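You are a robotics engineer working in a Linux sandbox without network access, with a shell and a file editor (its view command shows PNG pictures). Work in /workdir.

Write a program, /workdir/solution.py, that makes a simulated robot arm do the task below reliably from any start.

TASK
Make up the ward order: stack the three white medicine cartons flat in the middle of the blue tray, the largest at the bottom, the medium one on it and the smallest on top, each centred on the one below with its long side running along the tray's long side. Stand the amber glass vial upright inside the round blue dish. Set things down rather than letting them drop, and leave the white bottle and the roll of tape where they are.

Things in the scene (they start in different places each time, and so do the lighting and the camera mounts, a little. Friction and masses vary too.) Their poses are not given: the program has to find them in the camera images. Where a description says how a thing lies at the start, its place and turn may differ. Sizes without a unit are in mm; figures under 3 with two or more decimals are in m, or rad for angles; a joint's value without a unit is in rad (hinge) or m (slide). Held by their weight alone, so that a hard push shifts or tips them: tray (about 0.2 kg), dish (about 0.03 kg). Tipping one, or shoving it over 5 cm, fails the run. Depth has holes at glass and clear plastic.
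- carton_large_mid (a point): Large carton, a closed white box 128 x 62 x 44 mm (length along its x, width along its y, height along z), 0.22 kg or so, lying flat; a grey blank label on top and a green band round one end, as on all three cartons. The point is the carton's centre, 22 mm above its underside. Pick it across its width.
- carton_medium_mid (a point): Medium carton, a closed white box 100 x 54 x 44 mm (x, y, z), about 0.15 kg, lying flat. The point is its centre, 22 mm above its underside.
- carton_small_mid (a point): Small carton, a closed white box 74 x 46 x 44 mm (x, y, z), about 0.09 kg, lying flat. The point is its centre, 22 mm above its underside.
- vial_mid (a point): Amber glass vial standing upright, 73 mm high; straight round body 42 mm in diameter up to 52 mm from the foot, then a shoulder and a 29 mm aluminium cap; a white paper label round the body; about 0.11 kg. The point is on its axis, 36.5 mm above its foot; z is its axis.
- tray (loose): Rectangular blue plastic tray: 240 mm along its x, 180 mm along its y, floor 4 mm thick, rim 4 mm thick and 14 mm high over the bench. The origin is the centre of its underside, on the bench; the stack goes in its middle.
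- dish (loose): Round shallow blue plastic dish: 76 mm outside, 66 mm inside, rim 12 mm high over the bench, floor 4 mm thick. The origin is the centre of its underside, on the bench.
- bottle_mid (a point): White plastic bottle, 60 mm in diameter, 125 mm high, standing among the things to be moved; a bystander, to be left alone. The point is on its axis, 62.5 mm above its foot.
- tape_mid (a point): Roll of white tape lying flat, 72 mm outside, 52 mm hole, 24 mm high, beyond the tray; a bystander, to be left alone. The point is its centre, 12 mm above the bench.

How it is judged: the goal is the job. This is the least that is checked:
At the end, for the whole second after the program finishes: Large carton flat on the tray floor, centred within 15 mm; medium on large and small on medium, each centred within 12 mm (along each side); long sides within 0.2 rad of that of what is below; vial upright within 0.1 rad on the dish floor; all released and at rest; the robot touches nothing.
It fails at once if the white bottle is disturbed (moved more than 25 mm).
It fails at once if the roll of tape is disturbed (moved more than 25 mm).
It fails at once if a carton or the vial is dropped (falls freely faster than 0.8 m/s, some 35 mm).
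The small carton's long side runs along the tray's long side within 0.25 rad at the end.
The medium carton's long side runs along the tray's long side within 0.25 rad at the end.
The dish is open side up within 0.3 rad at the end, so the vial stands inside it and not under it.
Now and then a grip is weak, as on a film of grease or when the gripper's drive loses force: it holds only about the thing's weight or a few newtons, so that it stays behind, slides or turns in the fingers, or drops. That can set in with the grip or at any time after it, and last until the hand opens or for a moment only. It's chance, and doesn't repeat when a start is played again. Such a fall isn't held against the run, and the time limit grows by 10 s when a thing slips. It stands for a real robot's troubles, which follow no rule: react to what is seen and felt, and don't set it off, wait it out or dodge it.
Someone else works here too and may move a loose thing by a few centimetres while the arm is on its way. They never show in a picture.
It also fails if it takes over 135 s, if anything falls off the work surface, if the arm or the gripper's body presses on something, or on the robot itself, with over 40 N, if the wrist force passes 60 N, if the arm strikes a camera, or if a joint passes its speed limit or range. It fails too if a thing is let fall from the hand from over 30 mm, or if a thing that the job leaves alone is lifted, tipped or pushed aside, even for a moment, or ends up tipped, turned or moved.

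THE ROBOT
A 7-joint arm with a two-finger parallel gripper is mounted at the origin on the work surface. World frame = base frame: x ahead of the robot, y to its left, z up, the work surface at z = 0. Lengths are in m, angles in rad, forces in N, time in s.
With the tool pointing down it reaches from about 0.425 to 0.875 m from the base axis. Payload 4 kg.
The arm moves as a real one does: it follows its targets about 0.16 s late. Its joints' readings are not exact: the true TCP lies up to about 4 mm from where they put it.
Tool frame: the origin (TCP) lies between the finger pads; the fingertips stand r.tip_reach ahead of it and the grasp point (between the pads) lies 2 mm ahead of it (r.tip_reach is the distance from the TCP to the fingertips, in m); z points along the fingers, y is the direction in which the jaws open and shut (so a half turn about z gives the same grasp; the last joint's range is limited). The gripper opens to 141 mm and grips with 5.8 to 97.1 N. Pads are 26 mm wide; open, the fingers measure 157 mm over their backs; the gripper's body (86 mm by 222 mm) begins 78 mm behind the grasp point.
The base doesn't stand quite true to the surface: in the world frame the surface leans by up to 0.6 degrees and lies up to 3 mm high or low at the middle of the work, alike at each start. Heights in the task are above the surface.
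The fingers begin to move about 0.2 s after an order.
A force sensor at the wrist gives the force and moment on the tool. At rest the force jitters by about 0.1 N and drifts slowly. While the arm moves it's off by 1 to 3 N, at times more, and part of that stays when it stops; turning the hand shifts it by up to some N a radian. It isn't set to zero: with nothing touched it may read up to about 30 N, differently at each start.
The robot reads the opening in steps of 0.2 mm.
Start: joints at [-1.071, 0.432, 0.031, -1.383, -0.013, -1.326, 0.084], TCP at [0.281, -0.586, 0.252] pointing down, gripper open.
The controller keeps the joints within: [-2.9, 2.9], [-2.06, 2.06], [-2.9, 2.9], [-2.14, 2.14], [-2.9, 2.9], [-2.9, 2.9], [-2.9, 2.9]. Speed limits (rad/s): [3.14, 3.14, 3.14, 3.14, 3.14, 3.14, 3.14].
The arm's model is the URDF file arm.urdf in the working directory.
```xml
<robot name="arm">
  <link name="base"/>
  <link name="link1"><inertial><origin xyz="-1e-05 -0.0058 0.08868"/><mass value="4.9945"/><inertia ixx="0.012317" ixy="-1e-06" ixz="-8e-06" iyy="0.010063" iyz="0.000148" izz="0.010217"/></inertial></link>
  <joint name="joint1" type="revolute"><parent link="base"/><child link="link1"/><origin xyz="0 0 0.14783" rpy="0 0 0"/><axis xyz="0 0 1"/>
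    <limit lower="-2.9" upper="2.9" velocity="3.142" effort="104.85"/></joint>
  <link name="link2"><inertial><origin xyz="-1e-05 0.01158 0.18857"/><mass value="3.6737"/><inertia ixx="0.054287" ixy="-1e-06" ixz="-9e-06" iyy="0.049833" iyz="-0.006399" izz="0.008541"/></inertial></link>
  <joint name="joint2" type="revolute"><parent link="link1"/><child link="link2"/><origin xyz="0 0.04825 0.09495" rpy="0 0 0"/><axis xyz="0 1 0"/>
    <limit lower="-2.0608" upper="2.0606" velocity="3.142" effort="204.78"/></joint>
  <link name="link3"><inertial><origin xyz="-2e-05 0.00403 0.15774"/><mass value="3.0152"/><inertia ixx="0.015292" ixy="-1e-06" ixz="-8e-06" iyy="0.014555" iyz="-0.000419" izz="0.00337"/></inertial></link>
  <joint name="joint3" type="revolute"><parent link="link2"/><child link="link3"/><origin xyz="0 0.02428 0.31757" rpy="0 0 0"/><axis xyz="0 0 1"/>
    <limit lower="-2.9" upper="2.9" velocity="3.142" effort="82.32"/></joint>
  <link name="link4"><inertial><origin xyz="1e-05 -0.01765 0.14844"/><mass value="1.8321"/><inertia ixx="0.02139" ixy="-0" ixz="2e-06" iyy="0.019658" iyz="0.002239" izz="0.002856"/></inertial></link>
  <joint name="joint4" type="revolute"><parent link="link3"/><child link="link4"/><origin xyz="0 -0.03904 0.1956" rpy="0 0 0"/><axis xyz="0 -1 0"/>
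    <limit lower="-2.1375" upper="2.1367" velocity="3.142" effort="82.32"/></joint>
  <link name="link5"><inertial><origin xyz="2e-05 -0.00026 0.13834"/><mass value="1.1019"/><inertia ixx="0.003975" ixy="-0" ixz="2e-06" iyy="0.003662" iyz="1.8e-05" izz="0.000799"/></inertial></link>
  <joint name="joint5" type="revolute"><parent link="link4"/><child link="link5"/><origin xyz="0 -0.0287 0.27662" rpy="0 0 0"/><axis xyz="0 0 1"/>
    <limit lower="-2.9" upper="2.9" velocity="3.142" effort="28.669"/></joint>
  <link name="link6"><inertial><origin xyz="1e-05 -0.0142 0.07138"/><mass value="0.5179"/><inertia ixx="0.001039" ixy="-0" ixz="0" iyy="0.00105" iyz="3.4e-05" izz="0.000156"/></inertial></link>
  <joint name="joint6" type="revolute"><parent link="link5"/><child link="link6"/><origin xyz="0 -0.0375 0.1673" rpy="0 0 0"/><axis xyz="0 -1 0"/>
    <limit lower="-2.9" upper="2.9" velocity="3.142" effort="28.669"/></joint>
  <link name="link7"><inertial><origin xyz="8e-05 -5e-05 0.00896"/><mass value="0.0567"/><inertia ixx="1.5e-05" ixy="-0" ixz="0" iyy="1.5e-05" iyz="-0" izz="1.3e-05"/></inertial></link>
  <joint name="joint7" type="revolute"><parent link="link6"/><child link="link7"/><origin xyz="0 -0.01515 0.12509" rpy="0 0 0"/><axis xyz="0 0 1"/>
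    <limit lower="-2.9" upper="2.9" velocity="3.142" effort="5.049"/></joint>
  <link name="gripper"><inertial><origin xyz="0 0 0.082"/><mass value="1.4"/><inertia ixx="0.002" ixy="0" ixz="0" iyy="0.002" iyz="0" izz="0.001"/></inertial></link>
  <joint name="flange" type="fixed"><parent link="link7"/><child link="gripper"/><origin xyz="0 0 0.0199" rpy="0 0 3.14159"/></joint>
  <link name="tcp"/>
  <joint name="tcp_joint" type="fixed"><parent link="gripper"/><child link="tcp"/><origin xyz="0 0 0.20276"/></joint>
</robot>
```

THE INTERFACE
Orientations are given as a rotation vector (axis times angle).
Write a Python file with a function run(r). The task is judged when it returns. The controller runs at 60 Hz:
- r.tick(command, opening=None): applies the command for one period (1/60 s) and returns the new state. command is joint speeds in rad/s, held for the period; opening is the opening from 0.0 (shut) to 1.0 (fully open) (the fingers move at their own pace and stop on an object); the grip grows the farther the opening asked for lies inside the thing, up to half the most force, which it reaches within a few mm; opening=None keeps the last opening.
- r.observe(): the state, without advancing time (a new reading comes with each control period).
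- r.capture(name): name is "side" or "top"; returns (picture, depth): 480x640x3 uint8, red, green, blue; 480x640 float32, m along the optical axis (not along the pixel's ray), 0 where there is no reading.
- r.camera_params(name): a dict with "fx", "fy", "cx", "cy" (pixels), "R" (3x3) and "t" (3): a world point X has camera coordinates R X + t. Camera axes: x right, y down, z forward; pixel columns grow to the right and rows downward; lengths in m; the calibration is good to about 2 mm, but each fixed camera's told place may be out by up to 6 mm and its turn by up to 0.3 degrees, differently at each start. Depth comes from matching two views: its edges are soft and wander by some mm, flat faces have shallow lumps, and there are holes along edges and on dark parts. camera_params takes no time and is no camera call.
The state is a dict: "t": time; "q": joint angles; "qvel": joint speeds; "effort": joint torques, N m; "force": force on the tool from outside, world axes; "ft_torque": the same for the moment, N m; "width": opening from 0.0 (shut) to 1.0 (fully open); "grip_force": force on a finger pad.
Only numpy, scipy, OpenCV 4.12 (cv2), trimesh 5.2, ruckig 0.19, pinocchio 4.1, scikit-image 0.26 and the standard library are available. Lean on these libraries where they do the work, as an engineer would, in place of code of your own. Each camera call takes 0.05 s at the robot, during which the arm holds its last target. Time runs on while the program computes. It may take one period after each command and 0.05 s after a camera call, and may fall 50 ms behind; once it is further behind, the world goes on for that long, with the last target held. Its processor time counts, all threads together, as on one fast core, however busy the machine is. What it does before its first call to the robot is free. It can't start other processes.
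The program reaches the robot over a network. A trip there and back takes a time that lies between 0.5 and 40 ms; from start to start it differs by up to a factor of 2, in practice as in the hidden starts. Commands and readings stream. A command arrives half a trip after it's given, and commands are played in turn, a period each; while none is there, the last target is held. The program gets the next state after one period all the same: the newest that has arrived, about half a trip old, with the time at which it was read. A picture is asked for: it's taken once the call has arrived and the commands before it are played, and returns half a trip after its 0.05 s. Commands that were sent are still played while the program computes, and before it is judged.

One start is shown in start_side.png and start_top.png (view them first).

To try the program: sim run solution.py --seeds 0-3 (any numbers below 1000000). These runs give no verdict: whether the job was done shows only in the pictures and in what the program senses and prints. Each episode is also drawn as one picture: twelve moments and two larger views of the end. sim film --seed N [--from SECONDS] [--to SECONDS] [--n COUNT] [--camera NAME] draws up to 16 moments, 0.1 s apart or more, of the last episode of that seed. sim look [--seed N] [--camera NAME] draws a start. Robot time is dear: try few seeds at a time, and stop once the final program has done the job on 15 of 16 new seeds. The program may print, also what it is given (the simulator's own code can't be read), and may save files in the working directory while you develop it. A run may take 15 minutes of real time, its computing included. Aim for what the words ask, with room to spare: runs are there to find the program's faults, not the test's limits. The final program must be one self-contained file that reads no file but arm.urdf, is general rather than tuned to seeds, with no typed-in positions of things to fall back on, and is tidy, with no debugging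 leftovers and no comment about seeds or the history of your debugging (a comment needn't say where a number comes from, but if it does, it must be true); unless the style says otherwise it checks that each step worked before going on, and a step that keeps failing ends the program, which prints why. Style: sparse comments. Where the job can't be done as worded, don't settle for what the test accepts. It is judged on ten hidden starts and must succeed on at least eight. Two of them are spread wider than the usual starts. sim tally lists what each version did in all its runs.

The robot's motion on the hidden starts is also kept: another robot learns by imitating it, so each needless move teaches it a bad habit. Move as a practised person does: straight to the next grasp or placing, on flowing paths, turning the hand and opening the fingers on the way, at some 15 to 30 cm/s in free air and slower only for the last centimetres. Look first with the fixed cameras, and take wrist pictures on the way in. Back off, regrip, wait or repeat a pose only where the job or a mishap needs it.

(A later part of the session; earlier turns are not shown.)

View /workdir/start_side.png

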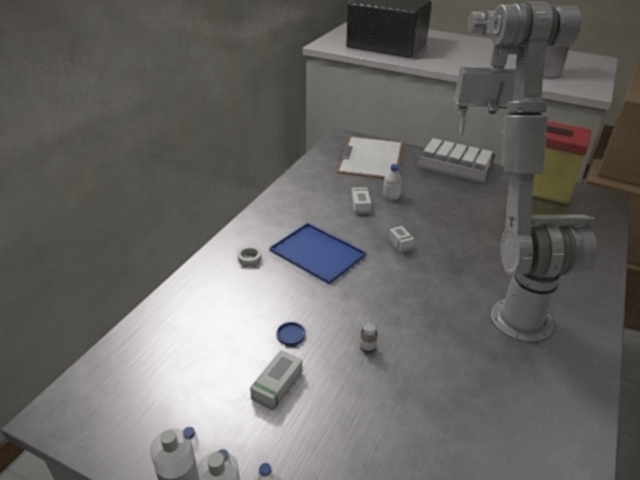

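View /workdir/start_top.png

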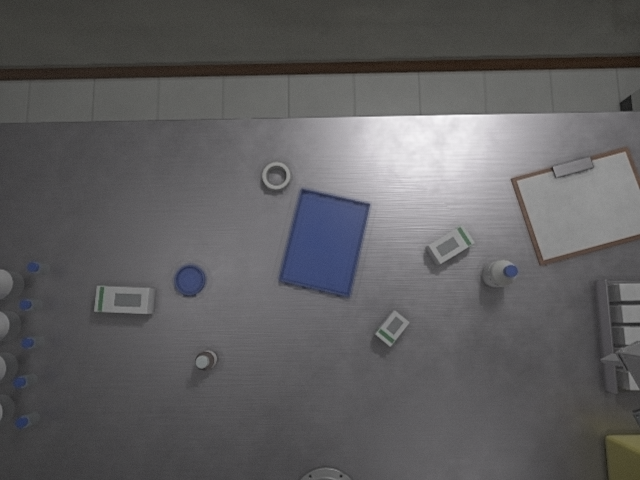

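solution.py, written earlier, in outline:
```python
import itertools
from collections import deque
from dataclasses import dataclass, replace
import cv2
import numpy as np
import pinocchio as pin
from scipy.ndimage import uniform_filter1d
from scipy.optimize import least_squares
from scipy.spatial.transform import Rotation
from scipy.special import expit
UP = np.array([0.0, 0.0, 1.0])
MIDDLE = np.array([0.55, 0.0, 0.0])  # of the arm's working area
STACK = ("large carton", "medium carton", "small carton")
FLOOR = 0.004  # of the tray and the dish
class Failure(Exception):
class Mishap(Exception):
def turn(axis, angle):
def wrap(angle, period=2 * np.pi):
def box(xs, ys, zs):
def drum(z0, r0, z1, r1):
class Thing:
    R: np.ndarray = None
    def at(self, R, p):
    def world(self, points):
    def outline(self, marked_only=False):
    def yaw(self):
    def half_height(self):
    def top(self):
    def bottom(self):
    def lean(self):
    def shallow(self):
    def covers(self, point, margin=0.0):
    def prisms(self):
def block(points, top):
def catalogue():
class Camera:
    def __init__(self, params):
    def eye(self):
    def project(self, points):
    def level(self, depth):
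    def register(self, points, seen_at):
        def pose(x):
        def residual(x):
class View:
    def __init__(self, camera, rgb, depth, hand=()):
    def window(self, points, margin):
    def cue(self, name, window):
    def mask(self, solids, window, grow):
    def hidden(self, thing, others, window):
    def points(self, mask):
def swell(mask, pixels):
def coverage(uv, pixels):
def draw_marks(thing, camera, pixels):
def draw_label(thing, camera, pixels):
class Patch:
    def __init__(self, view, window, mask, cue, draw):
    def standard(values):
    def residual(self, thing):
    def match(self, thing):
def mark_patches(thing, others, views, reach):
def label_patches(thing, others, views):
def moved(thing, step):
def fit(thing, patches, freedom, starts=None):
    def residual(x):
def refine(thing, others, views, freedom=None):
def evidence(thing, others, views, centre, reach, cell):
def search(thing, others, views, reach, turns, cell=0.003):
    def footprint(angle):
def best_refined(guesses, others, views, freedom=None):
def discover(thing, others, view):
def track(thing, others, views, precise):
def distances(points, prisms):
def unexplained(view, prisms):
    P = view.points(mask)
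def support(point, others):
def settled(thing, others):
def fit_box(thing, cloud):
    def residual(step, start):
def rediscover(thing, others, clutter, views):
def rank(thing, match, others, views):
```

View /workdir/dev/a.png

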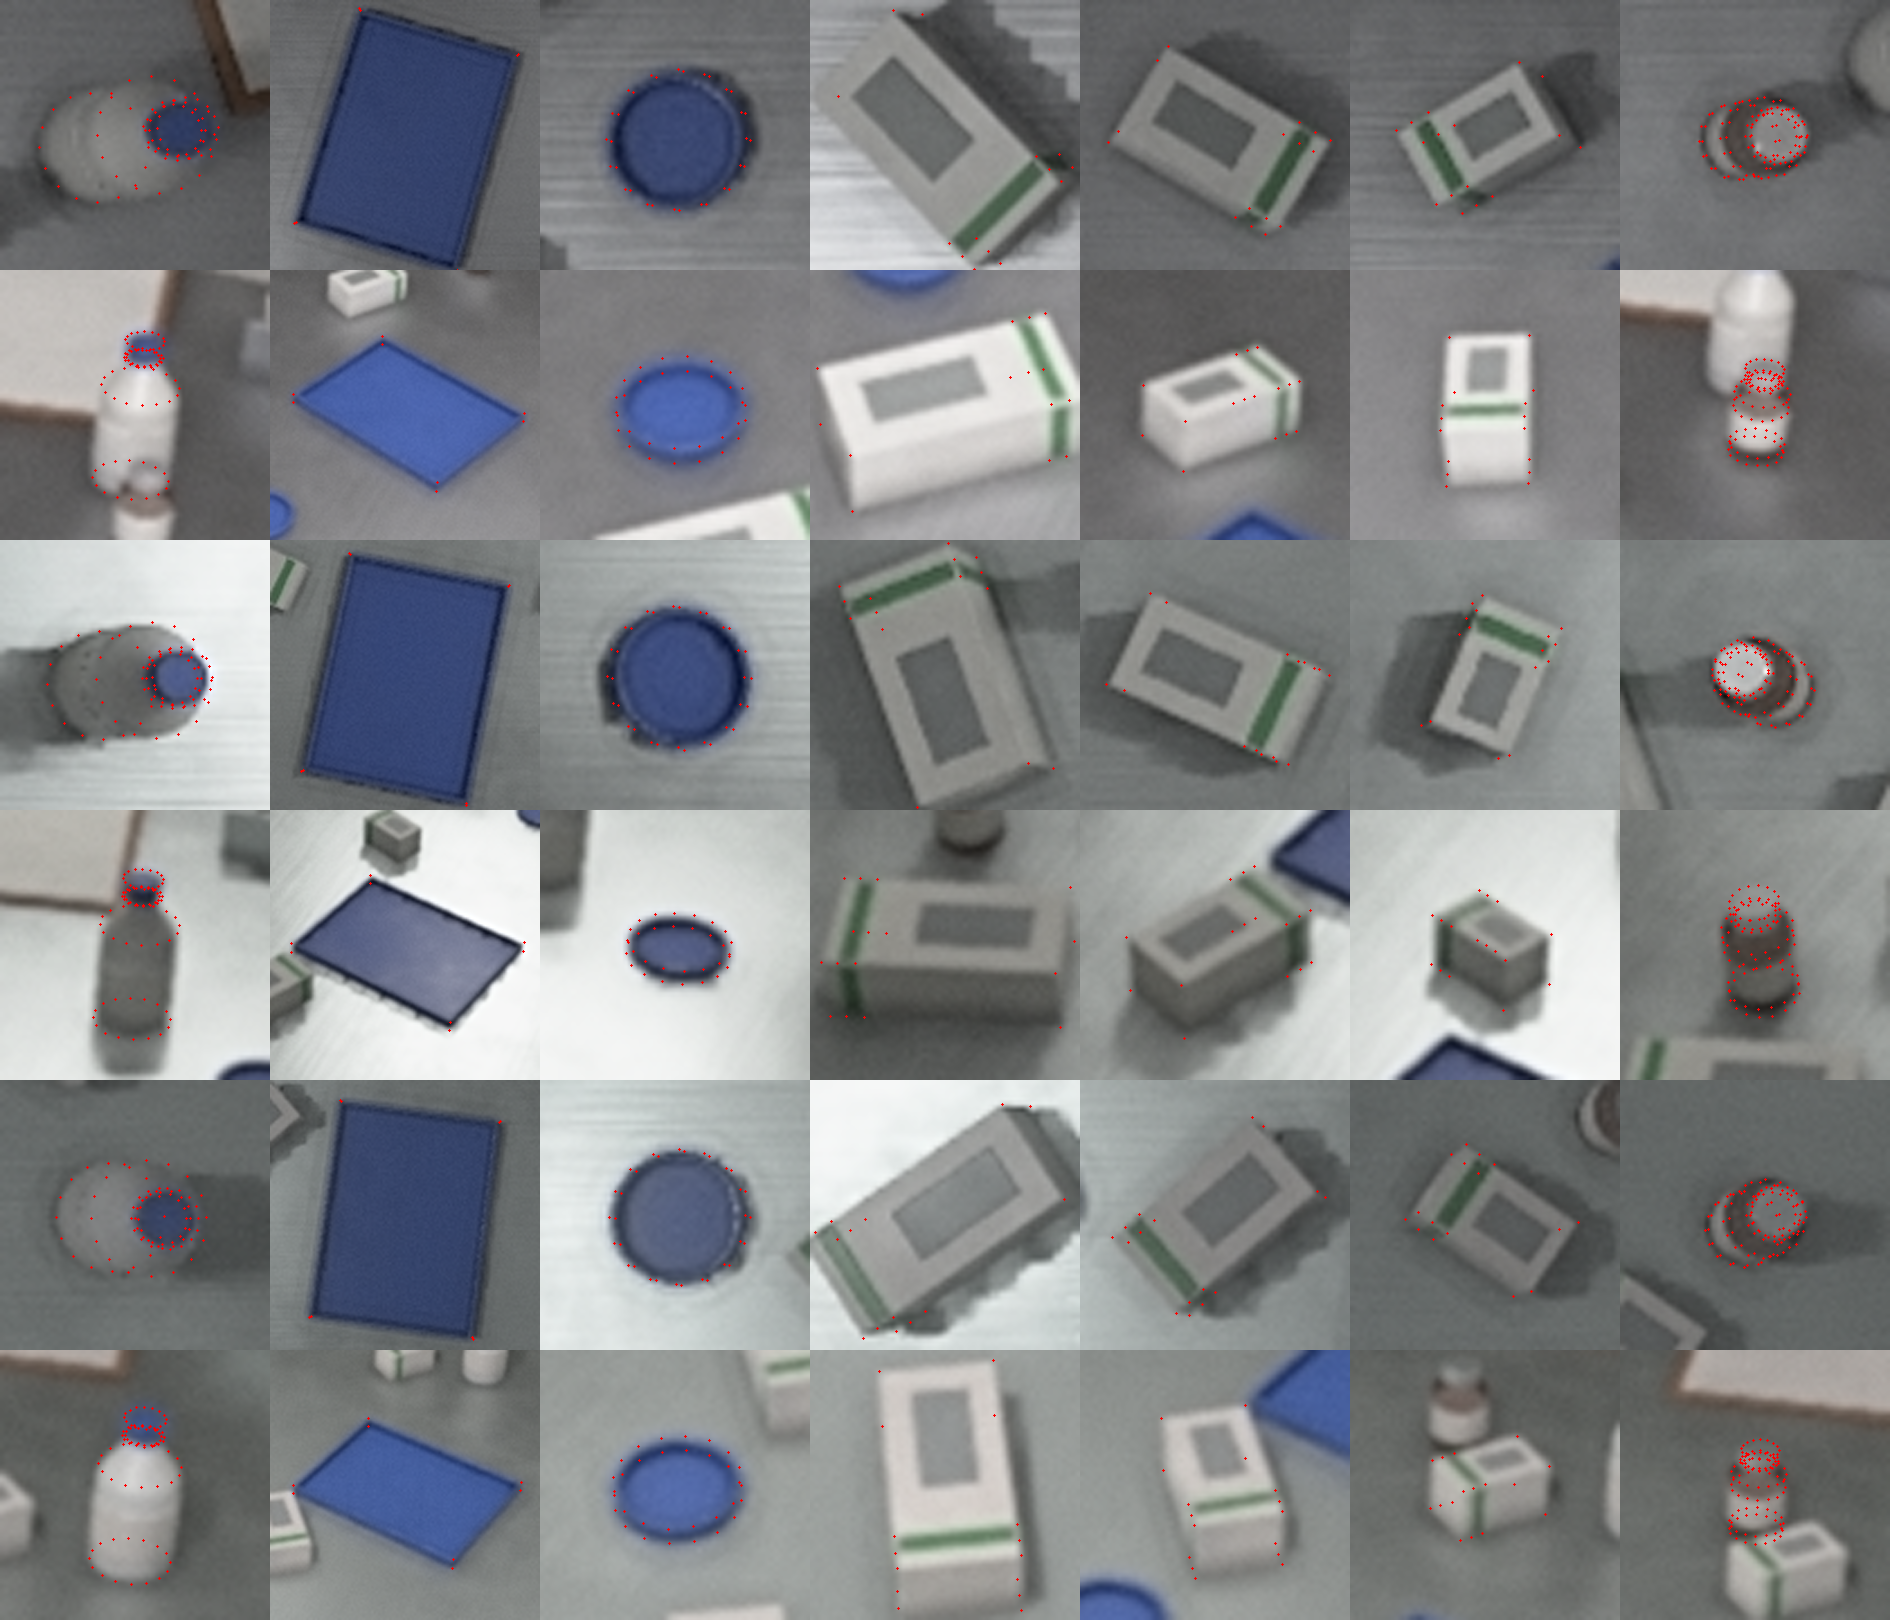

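```bash
cd /workdir; cat > dev/tr.py <<'E'
import sys,pickle;sys.path.insert(0,'/workdir')
from solution import *
np.set_printoptions(precision=1,suppress=True,linewidth=200)
L,P,EV,C,cl=pickle.load(open(sys.argv[1],'rb'));a=Arm(None);t0,t1=map(float,sys.argv[2:4]);st=int(sys.argv[4]) if len(sys.argv)>4 else 1
for s,p,o in L[::st]:
    if t0<=s['t']<=t1: m=a.pose_at(s['q']);print(f"{s['t']:.3f}",p[:3]*1e3,m[:3]*1e3,s['force'],f"o{o*1e3:.0f} w{s['width']*141:.1f} g{s['grip_force']:.1f}",s['ft_torque']*100)
E
python3 dev/tr.py data/run217449867.pkl 5.3 6.3 3;python3 dev/tr.py data/run217449867.pkl 7.7 9.8 2
python3 -c "
from solution import *
a=Arm(None)
for z in(.03,.08,.13,.2):print(z,[round(r,3) for r in np.arange(.36,.9,.004) if a.reaches(np.array([r,0,z,0,0]))][::1][0])"
```

```text
5.333 [614.7 279.4  29.6] [615.8 277.7  32.8] [-0.8 -1.1 -7.9] o94 w94.1 g0.0 [11.2  6.9 -2.9]
5.383 [614.7 279.4  28.8] [615.6 277.9  31.2] [-1.1 -0.8 -7.9] o94 w94.1 g0.0 [10.5  6.3 -2.3]
5.433 [614.7 279.4  28. ] [615.4 278.1  29.9] [-1.  -0.7 -7.2] o94 w94.1 g0.0 [10.3  5.4 -2. ]
5.483 [614.7 279.4  28. ] [615.2 278.3  28.8] [-1.1 -0.8 -7.6] o54 w94.1 g0.0 [11.   6.1 -2.2]
5.533 [614.7 279.4  28. ] [615.1 278.3  28. ] [-1.2 -1.  -7.5] o54 w94.1 g0.0 [11.1  6.6 -1.8]
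5.683 [614.7 279.4  28. ] [614.9 278.5  27. ] [-0.7 -1.4 -7.4] o54 w90.8 g0.0 [ 9.8  5.7 -1.8]
5.733 [614.7 279.4  28. ] [614.8 278.7  26.9] [-0.7 -1.3 -7.2] o54 w85.2 g0.0 [10.6  5.8 -2.3]
5.783 [614.7 279.4  28. ] [614.7 278.8  26.8] [-0.8 -1.  -7. ] o54 w78.5 g0.0 [10.7  5.7 -2. ]
5.833 [614.7 279.4  28. ] [614.5 279.   26.8] [-1.1 -0.5 -6.4] o54 w71.5 g0.3 [20.2 15.8 -2.4]
5.883 [614.7 279.4  28. ] [613.7 279.1  26.8] [-1.  -1.1 -7. ] o54 w64.6 g0.3 [24.  17.3 -2. ]
5.933 [614.6 279.2  28.3] [613.4 279.3  26.8] [-1.1 -1.4 -7.4] o54 w62.0 g48.4 [ 9.1  3.5 -2.1]
5.983 [614.4 278.7  29.4] [613.4 279.3  26.7] [-1.3 -0.6 -6.9] o54 w62.0 g48.4 [31.5 16.6 -1.2]
6.033 [613.9 277.4  32.2] [613.4 279.3  26.8] [-1.2 -0.5 -6.2] o54 w62.0 g48.4 [29.2 14.9 -3. ]
6.083 [613.  275.4  36.6] [613.4 279.3  26.8] [-1.2 -0.7 -4.6] o54 w62.0 g48.4 [33.  17.1 -3.5]
6.133 [611.8 272.7  42.5] [613.4 279.3  26.8] [-1.  -0.6 -9.7] o54 w62.0 g48.4 [17.7 10.1 -2.7]
6.183 [610.1 268.6  49.6] [611.9 278.1  28.4] [ -0.8   0.2 -11.6] o54 w62.0 g48.4 [22.6  4.1 -2.3]
6.233 [607.7 263.1  56.3] [610.1 276.2  32.5] [ -0.7  -1.  -11.2] o54 w62.0 g48.4 [17.7  7.1 -1.8]
6.283 [604.8 256.3  61.9] [608.7 273.9  38.7] [ -0.4  -1.3 -10.8] o54 w62.0 g48.4 [19.9 -0.6 -1.7]
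7.700 [453.9 -94.5  92.6] [468.8 -61.1  91.9] [ -0.1  -1.1 -10.2] o54 w62.0 g48.4 [11.5 -7.8  0.8]
7.733 [ 451.2 -100.9   91.3] [465.1 -69.4  92.4] [ -0.9  -1.9 -10.2] o54 w62.0 g48.4 [ 5.6 -5.7 -0.2]
7.767 [ 448.8 -106.5   89.3] [461.6 -77.5  92.7] [-2.  -1.5 -9.7] o54 w62.0 g48.4 [ 4.  -4.9 -1.1]
7.800 [ 446.6 -111.4   86.9] [458.3 -85.1  92.5] [-1.2 -2.3 -8.4] o54 w62.0 g48.4 [ 2.1 -4.8 -0.1]
7.833 [ 444.8 -115.8   83.9] [455.3 -92.2  91.9] [-1.2 -4.4 -9.1] o54 w62.0 g48.4 [ 1.6 -3.8  1.7]
7.867 [ 443.1 -119.7   80.3] [452.4 -98.6  90.8] [-1.9 -2.7 -8.9] o54 w62.0 g48.4 [ 0.2 -3.2  0.4]
7.900 [ 441.7 -123.    76.2] [ 449.8 -104.5   89.3] [-1.8 -3.6 -9.6] o54 w62.0 g48.4 [ 0.7 -7.1  0.6]
7.933 [ 440.4 -125.9   71.6] [ 447.5 -109.8   87.7] [-1.4 -2.7 -9.8] o54 w62.0 g48.4 [ 1.5 -3.1  0.7]
8.017 [ 439.4 -127.9   67.1] [ 442.6 -120.6   81.7] [-0.3 -2.6 -9.8] o54 w62.0 g48.4 [-1.1 -5.1  0.5]
8.050 [ 438.5 -129.2   63.1] [ 441.  -123.8   79.1] [-0.6 -1.7 -9. ] o54 w62.0 g48.4 [-0.8 -2.3  0.3]
8.083 [ 437.6 -130.    59.4] [ 439.7 -126.3   76.5] [-1.  -1.9 -7.9] o54 w62.0 g48.4 [-0.6 -2.6  1.5]
8.117 [ 436.7 -130.4   56.1] [ 438.8 -128.    73.2] [-0.1 -2.3 -8.1] o54 w62.0 g48.4 [-0.4 -4.  -0.5]
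8.150 [ 435.8 -130.6   53.2] [ 438.2 -129.2   69.7] [-0.3 -3.2 -9.1] o54 w62.0 g48.4 [ 0.5 -5.9 -0. ]
8.183 [ 435.1 -130.7   50.7] [ 437.8 -129.6   66. ] [-0.5 -3.1 -9.2] o54 w62.0 g48.4 [-1.3 -6.1  0.8]
8.217 [ 434.4 -130.6   48.4] [ 437.6 -129.4   62.4] [ -0.4  -0.4 -10. ] o54 w62.0 g48.4 [29.  -9.3  2.1]
8.250 [ 433.9 -130.6   46.5] [ 437.5 -129.4   59. ] [ -0.2  -0.9 -10.3] o54 w62.0 g48.4 [12.1 -8.2  1.3]
8.283 [ 433.5 -130.5   44.7] [ 437.1 -129.5   56. ] [-0.  -1.7 -9.8] o54 w62.0 g48.4 [  8.7 -15.9   0.5]
8.317 [ 433.4 -130.6   43.2] [ 436.2 -129.6   53.1] [ -0.   -1.5 -10.2] o54 w62.0 g48.4 [10.3 -9.4  0.9]
8.350 [ 433.4 -130.6   41.9] [ 435.2 -129.7   50.5] [ -0.3  -1.2 -10.1] o54 w62.0 g48.4 [11.8 -5.   1.1]
8.383 [ 433.3 -130.7   40.7] [ 434.4 -130.    48.2] [ -0.2  -1.3 -10. ] o54 w62.0 g48.4 [12.6 -4.7  0.3]
8.417 [ 433.3 -130.7   39.7] [ 433.9 -130.4   46.2] [  0.2  -2.5 -10.1] o54 w62.0 g48.4 [ 5.5 -4.7  0.4]
8.450 [ 433.3 -130.8   38.8] [ 433.6 -130.5   44.5] [  0.5  -2.5 -10.3] o54 w62.0 g48.4 [ 5.8 -4.2  2.3]
8.483 [ 433.3 -130.8   38.1] [ 433.6 -130.3   42.9] [  0.7  -1.6 -10. ] o54 w62.0 g48.4 [15.1 -9.5  1. ]
8.517 [ 433.3 -130.8   37.4] [ 433.5 -130.4   41.6] [ 0.  -1.8 -9.8] o54 w62.0 g48.4 [13.2 -9.6 -0.2]
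8.550 [ 433.3 -130.8   36.7] [ 433.4 -130.4   40.4] [  0.1  -1.4 -10.3] o54 w62.0 g48.4 [12.2 -8.9 -0.9]
8.583 [ 433.3 -130.8   36.1] [ 433.5 -130.6   39.4] [ -0.3  -2.2 -10.6] o54 w62.0 g48.4 [ 8.1 -5.5  0.1]
8.617 [ 433.3 -130.8   35.5] [ 433.6 -130.5   38.6] [ -0.4  -1.8 -10.4] o54 w62.0 g48.4 [13.2 -7.8  0.3]
8.650 [ 433.3 -130.8   34.9] [ 433.8 -130.6   37.8] [ 0.  -1.8 -9.8] o54 w62.0 g48.4 [12.7 -8.   0.9]
8.683 [ 433.3 -130.8   34.3] [ 434.1 -130.7   37.2] [-0.1 -1.7 -9.8] o54 w62.0 g48.4 [ 9.6 -7.6  1.5]
8.717 [ 433.3 -130.8   33.7] [ 434.3 -130.7   36.6] [ -0.1  -1.7 -10.2] o54 w62.0 g48.4 [12.2 -9.4  1. ]
8.750 [ 433.3 -130.8   33.1] [ 434.6 -130.8   36.1] [  0.2  -1.6 -10.3] o54 w62.0 g48.4 [13.3 -8.9  1.5]
8.783 [ 433.3 -130.8   32.5] [ 434.9 -130.9   35.5] [ -0.1  -2.  -10. ] o54 w62.0 g48.4 [10.7 -6.6  0.5]
8.817 [ 433.3 -130.8   31.9] [ 435.2 -130.9   35. ] [ 0.2 -2.1 -9.8] o54 w62.0 g48.4 [11.3 -8.5  0.9]
8.850 [ 433.3 -130.8   31.3] [ 435.4 -131.    34.5] [-0.1 -1.6 -9.5] o54 w62.0 g48.4 [12.2 -7.6  0.8]
8.883 [ 433.3 -130.8   30.7] [ 435.7 -131.1   34. ] [-0.  -1.6 -9.7] o54 w62.0 g48.4 [10.  -7.3  1.4]
8.917 [ 433.3 -130.8   30.1] [ 436.  -131.1   33.5] [ 0.  -1.7 -9.9] o54 w62.0 g48.4 [12.5 -8.2  0.9]
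8.950 [ 433.3 -130.8   29.5] [ 436.3 -131.2   33. ] [ -0.1  -1.5 -10.1] o54 w62.0 g48.4 [11.2 -7.9  1.1]
8.983 [ 433.3 -130.8   28.9] [ 436.6 -131.3   32.6] [-0.  -1.6 -9.7] o54 w62.0 g48.4 [11.  -7.4  1.4]
9.017 [ 433.3 -130.8   28.3] [ 436.8 -131.3   32.1] [-0.3 -1.6 -9.6] o54 w62.0 g48.4 [10.7 -9.2  1.2]
9.050 [ 433.3 -130.8   32.1] [ 436.9 -131.3   31.9] [-0.4 -1.3  2.3] o54 w62.0 g48.4 [ 54.7 -13.7   0.7]
9.083 [ 433.3 -130.8   32.1] [ 436.8 -131.3   31.9] [-0.3 -1.   4.6] o94 w62.0 g48.4 [ 59.8 -12.   -0.3]
9.117 [ 433.3 -130.8   32.1] [ 436.9 -131.3   31.9] [-0.3 -0.8  3.6] o94 w62.0 g48.4 [ 63.6 -19.3   0.4]
9.150 [ 433.3 -130.8   32.1] [ 436.9 -131.3   31.9] [-0.3 -1.3  4.3] o94 w62.0 g48.4 [ 58.  -11.1  -0.1]
9.183 [ 433.3 -130.8   32.1] [ 436.8 -131.3   31.9] [-0.3 -1.2  3.6] o94 w62.0 g48.4 [ 55.8 -14.6  -0.4]
9.217 [ 433.3 -130.8   32.1] [ 436.8 -131.3   31.9] [-0.3 -1.1  3.8] o94 w62.0 g48.4 [ 59.9 -15.7   0. ]
9.250 [ 433.3 -130.8   32.1] [ 436.9 -131.3   31.9] [-0.2 -1.2  3.8] o94 w62.0 g48.4 [ 57.  -17.    0.2]
9.283 [ 433.3 -130.8   32.1] [ 437.1 -131.3   31.5] [ 0.3 -2.3 -9.1] o94 w63.5 g0.0 [ 7.9 -8.4  1. ]
9.317 [ 433.3 -130.8   32.1] [ 436.8 -131.3   31.4] [-0.2 -1.6 -8.4] o94 w66.8 g0.0 [12.4 -5.6  0.2]
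9.350 [ 433.3 -130.8   32.1] [ 436.6 -131.4   31.7] [-0.2 -2.1 -5.3] o94 w70.7 g0.0 [ 5.6 -1.1  0.7]
9.383 [ 433.3 -130.8   32.6] [ 436.5 -131.3   31.4] [-0.2 -1.3 -8.7] o94 w75.0 g0.0 [14.4 -8.1 -0. ]
9.417 [ 434.9 -131.    32. ] [ 436.3 -131.3   31.6] [-0.6 -1.5 -6.9] o94 w79.5 g0.0 [12.1 -3.5  0.3]
9.450 [ 436.5 -131.3   31.5] [ 436.2 -131.3   31.5] [-0.1 -1.6 -7. ] o94 w84.3 g0.0 [12.  -5.9  0.5]
9.483 [ 436.4 -131.3   31.8] [ 436.1 -131.3   31.4] [-0.6 -1.5 -8.3] o86 w88.9 g0.0 [13.4 -3.2  0.2]
9.517 [ 436.2 -131.3   31.6] [ 436.1 -131.3   31.6] [-0.4 -1.9 -6.6] o86 w91.5 g0.0 [11.7 -6.3  0. ]
0.03 0.456
0.08 0.44
0.13 0.412
0.2 0.364
```

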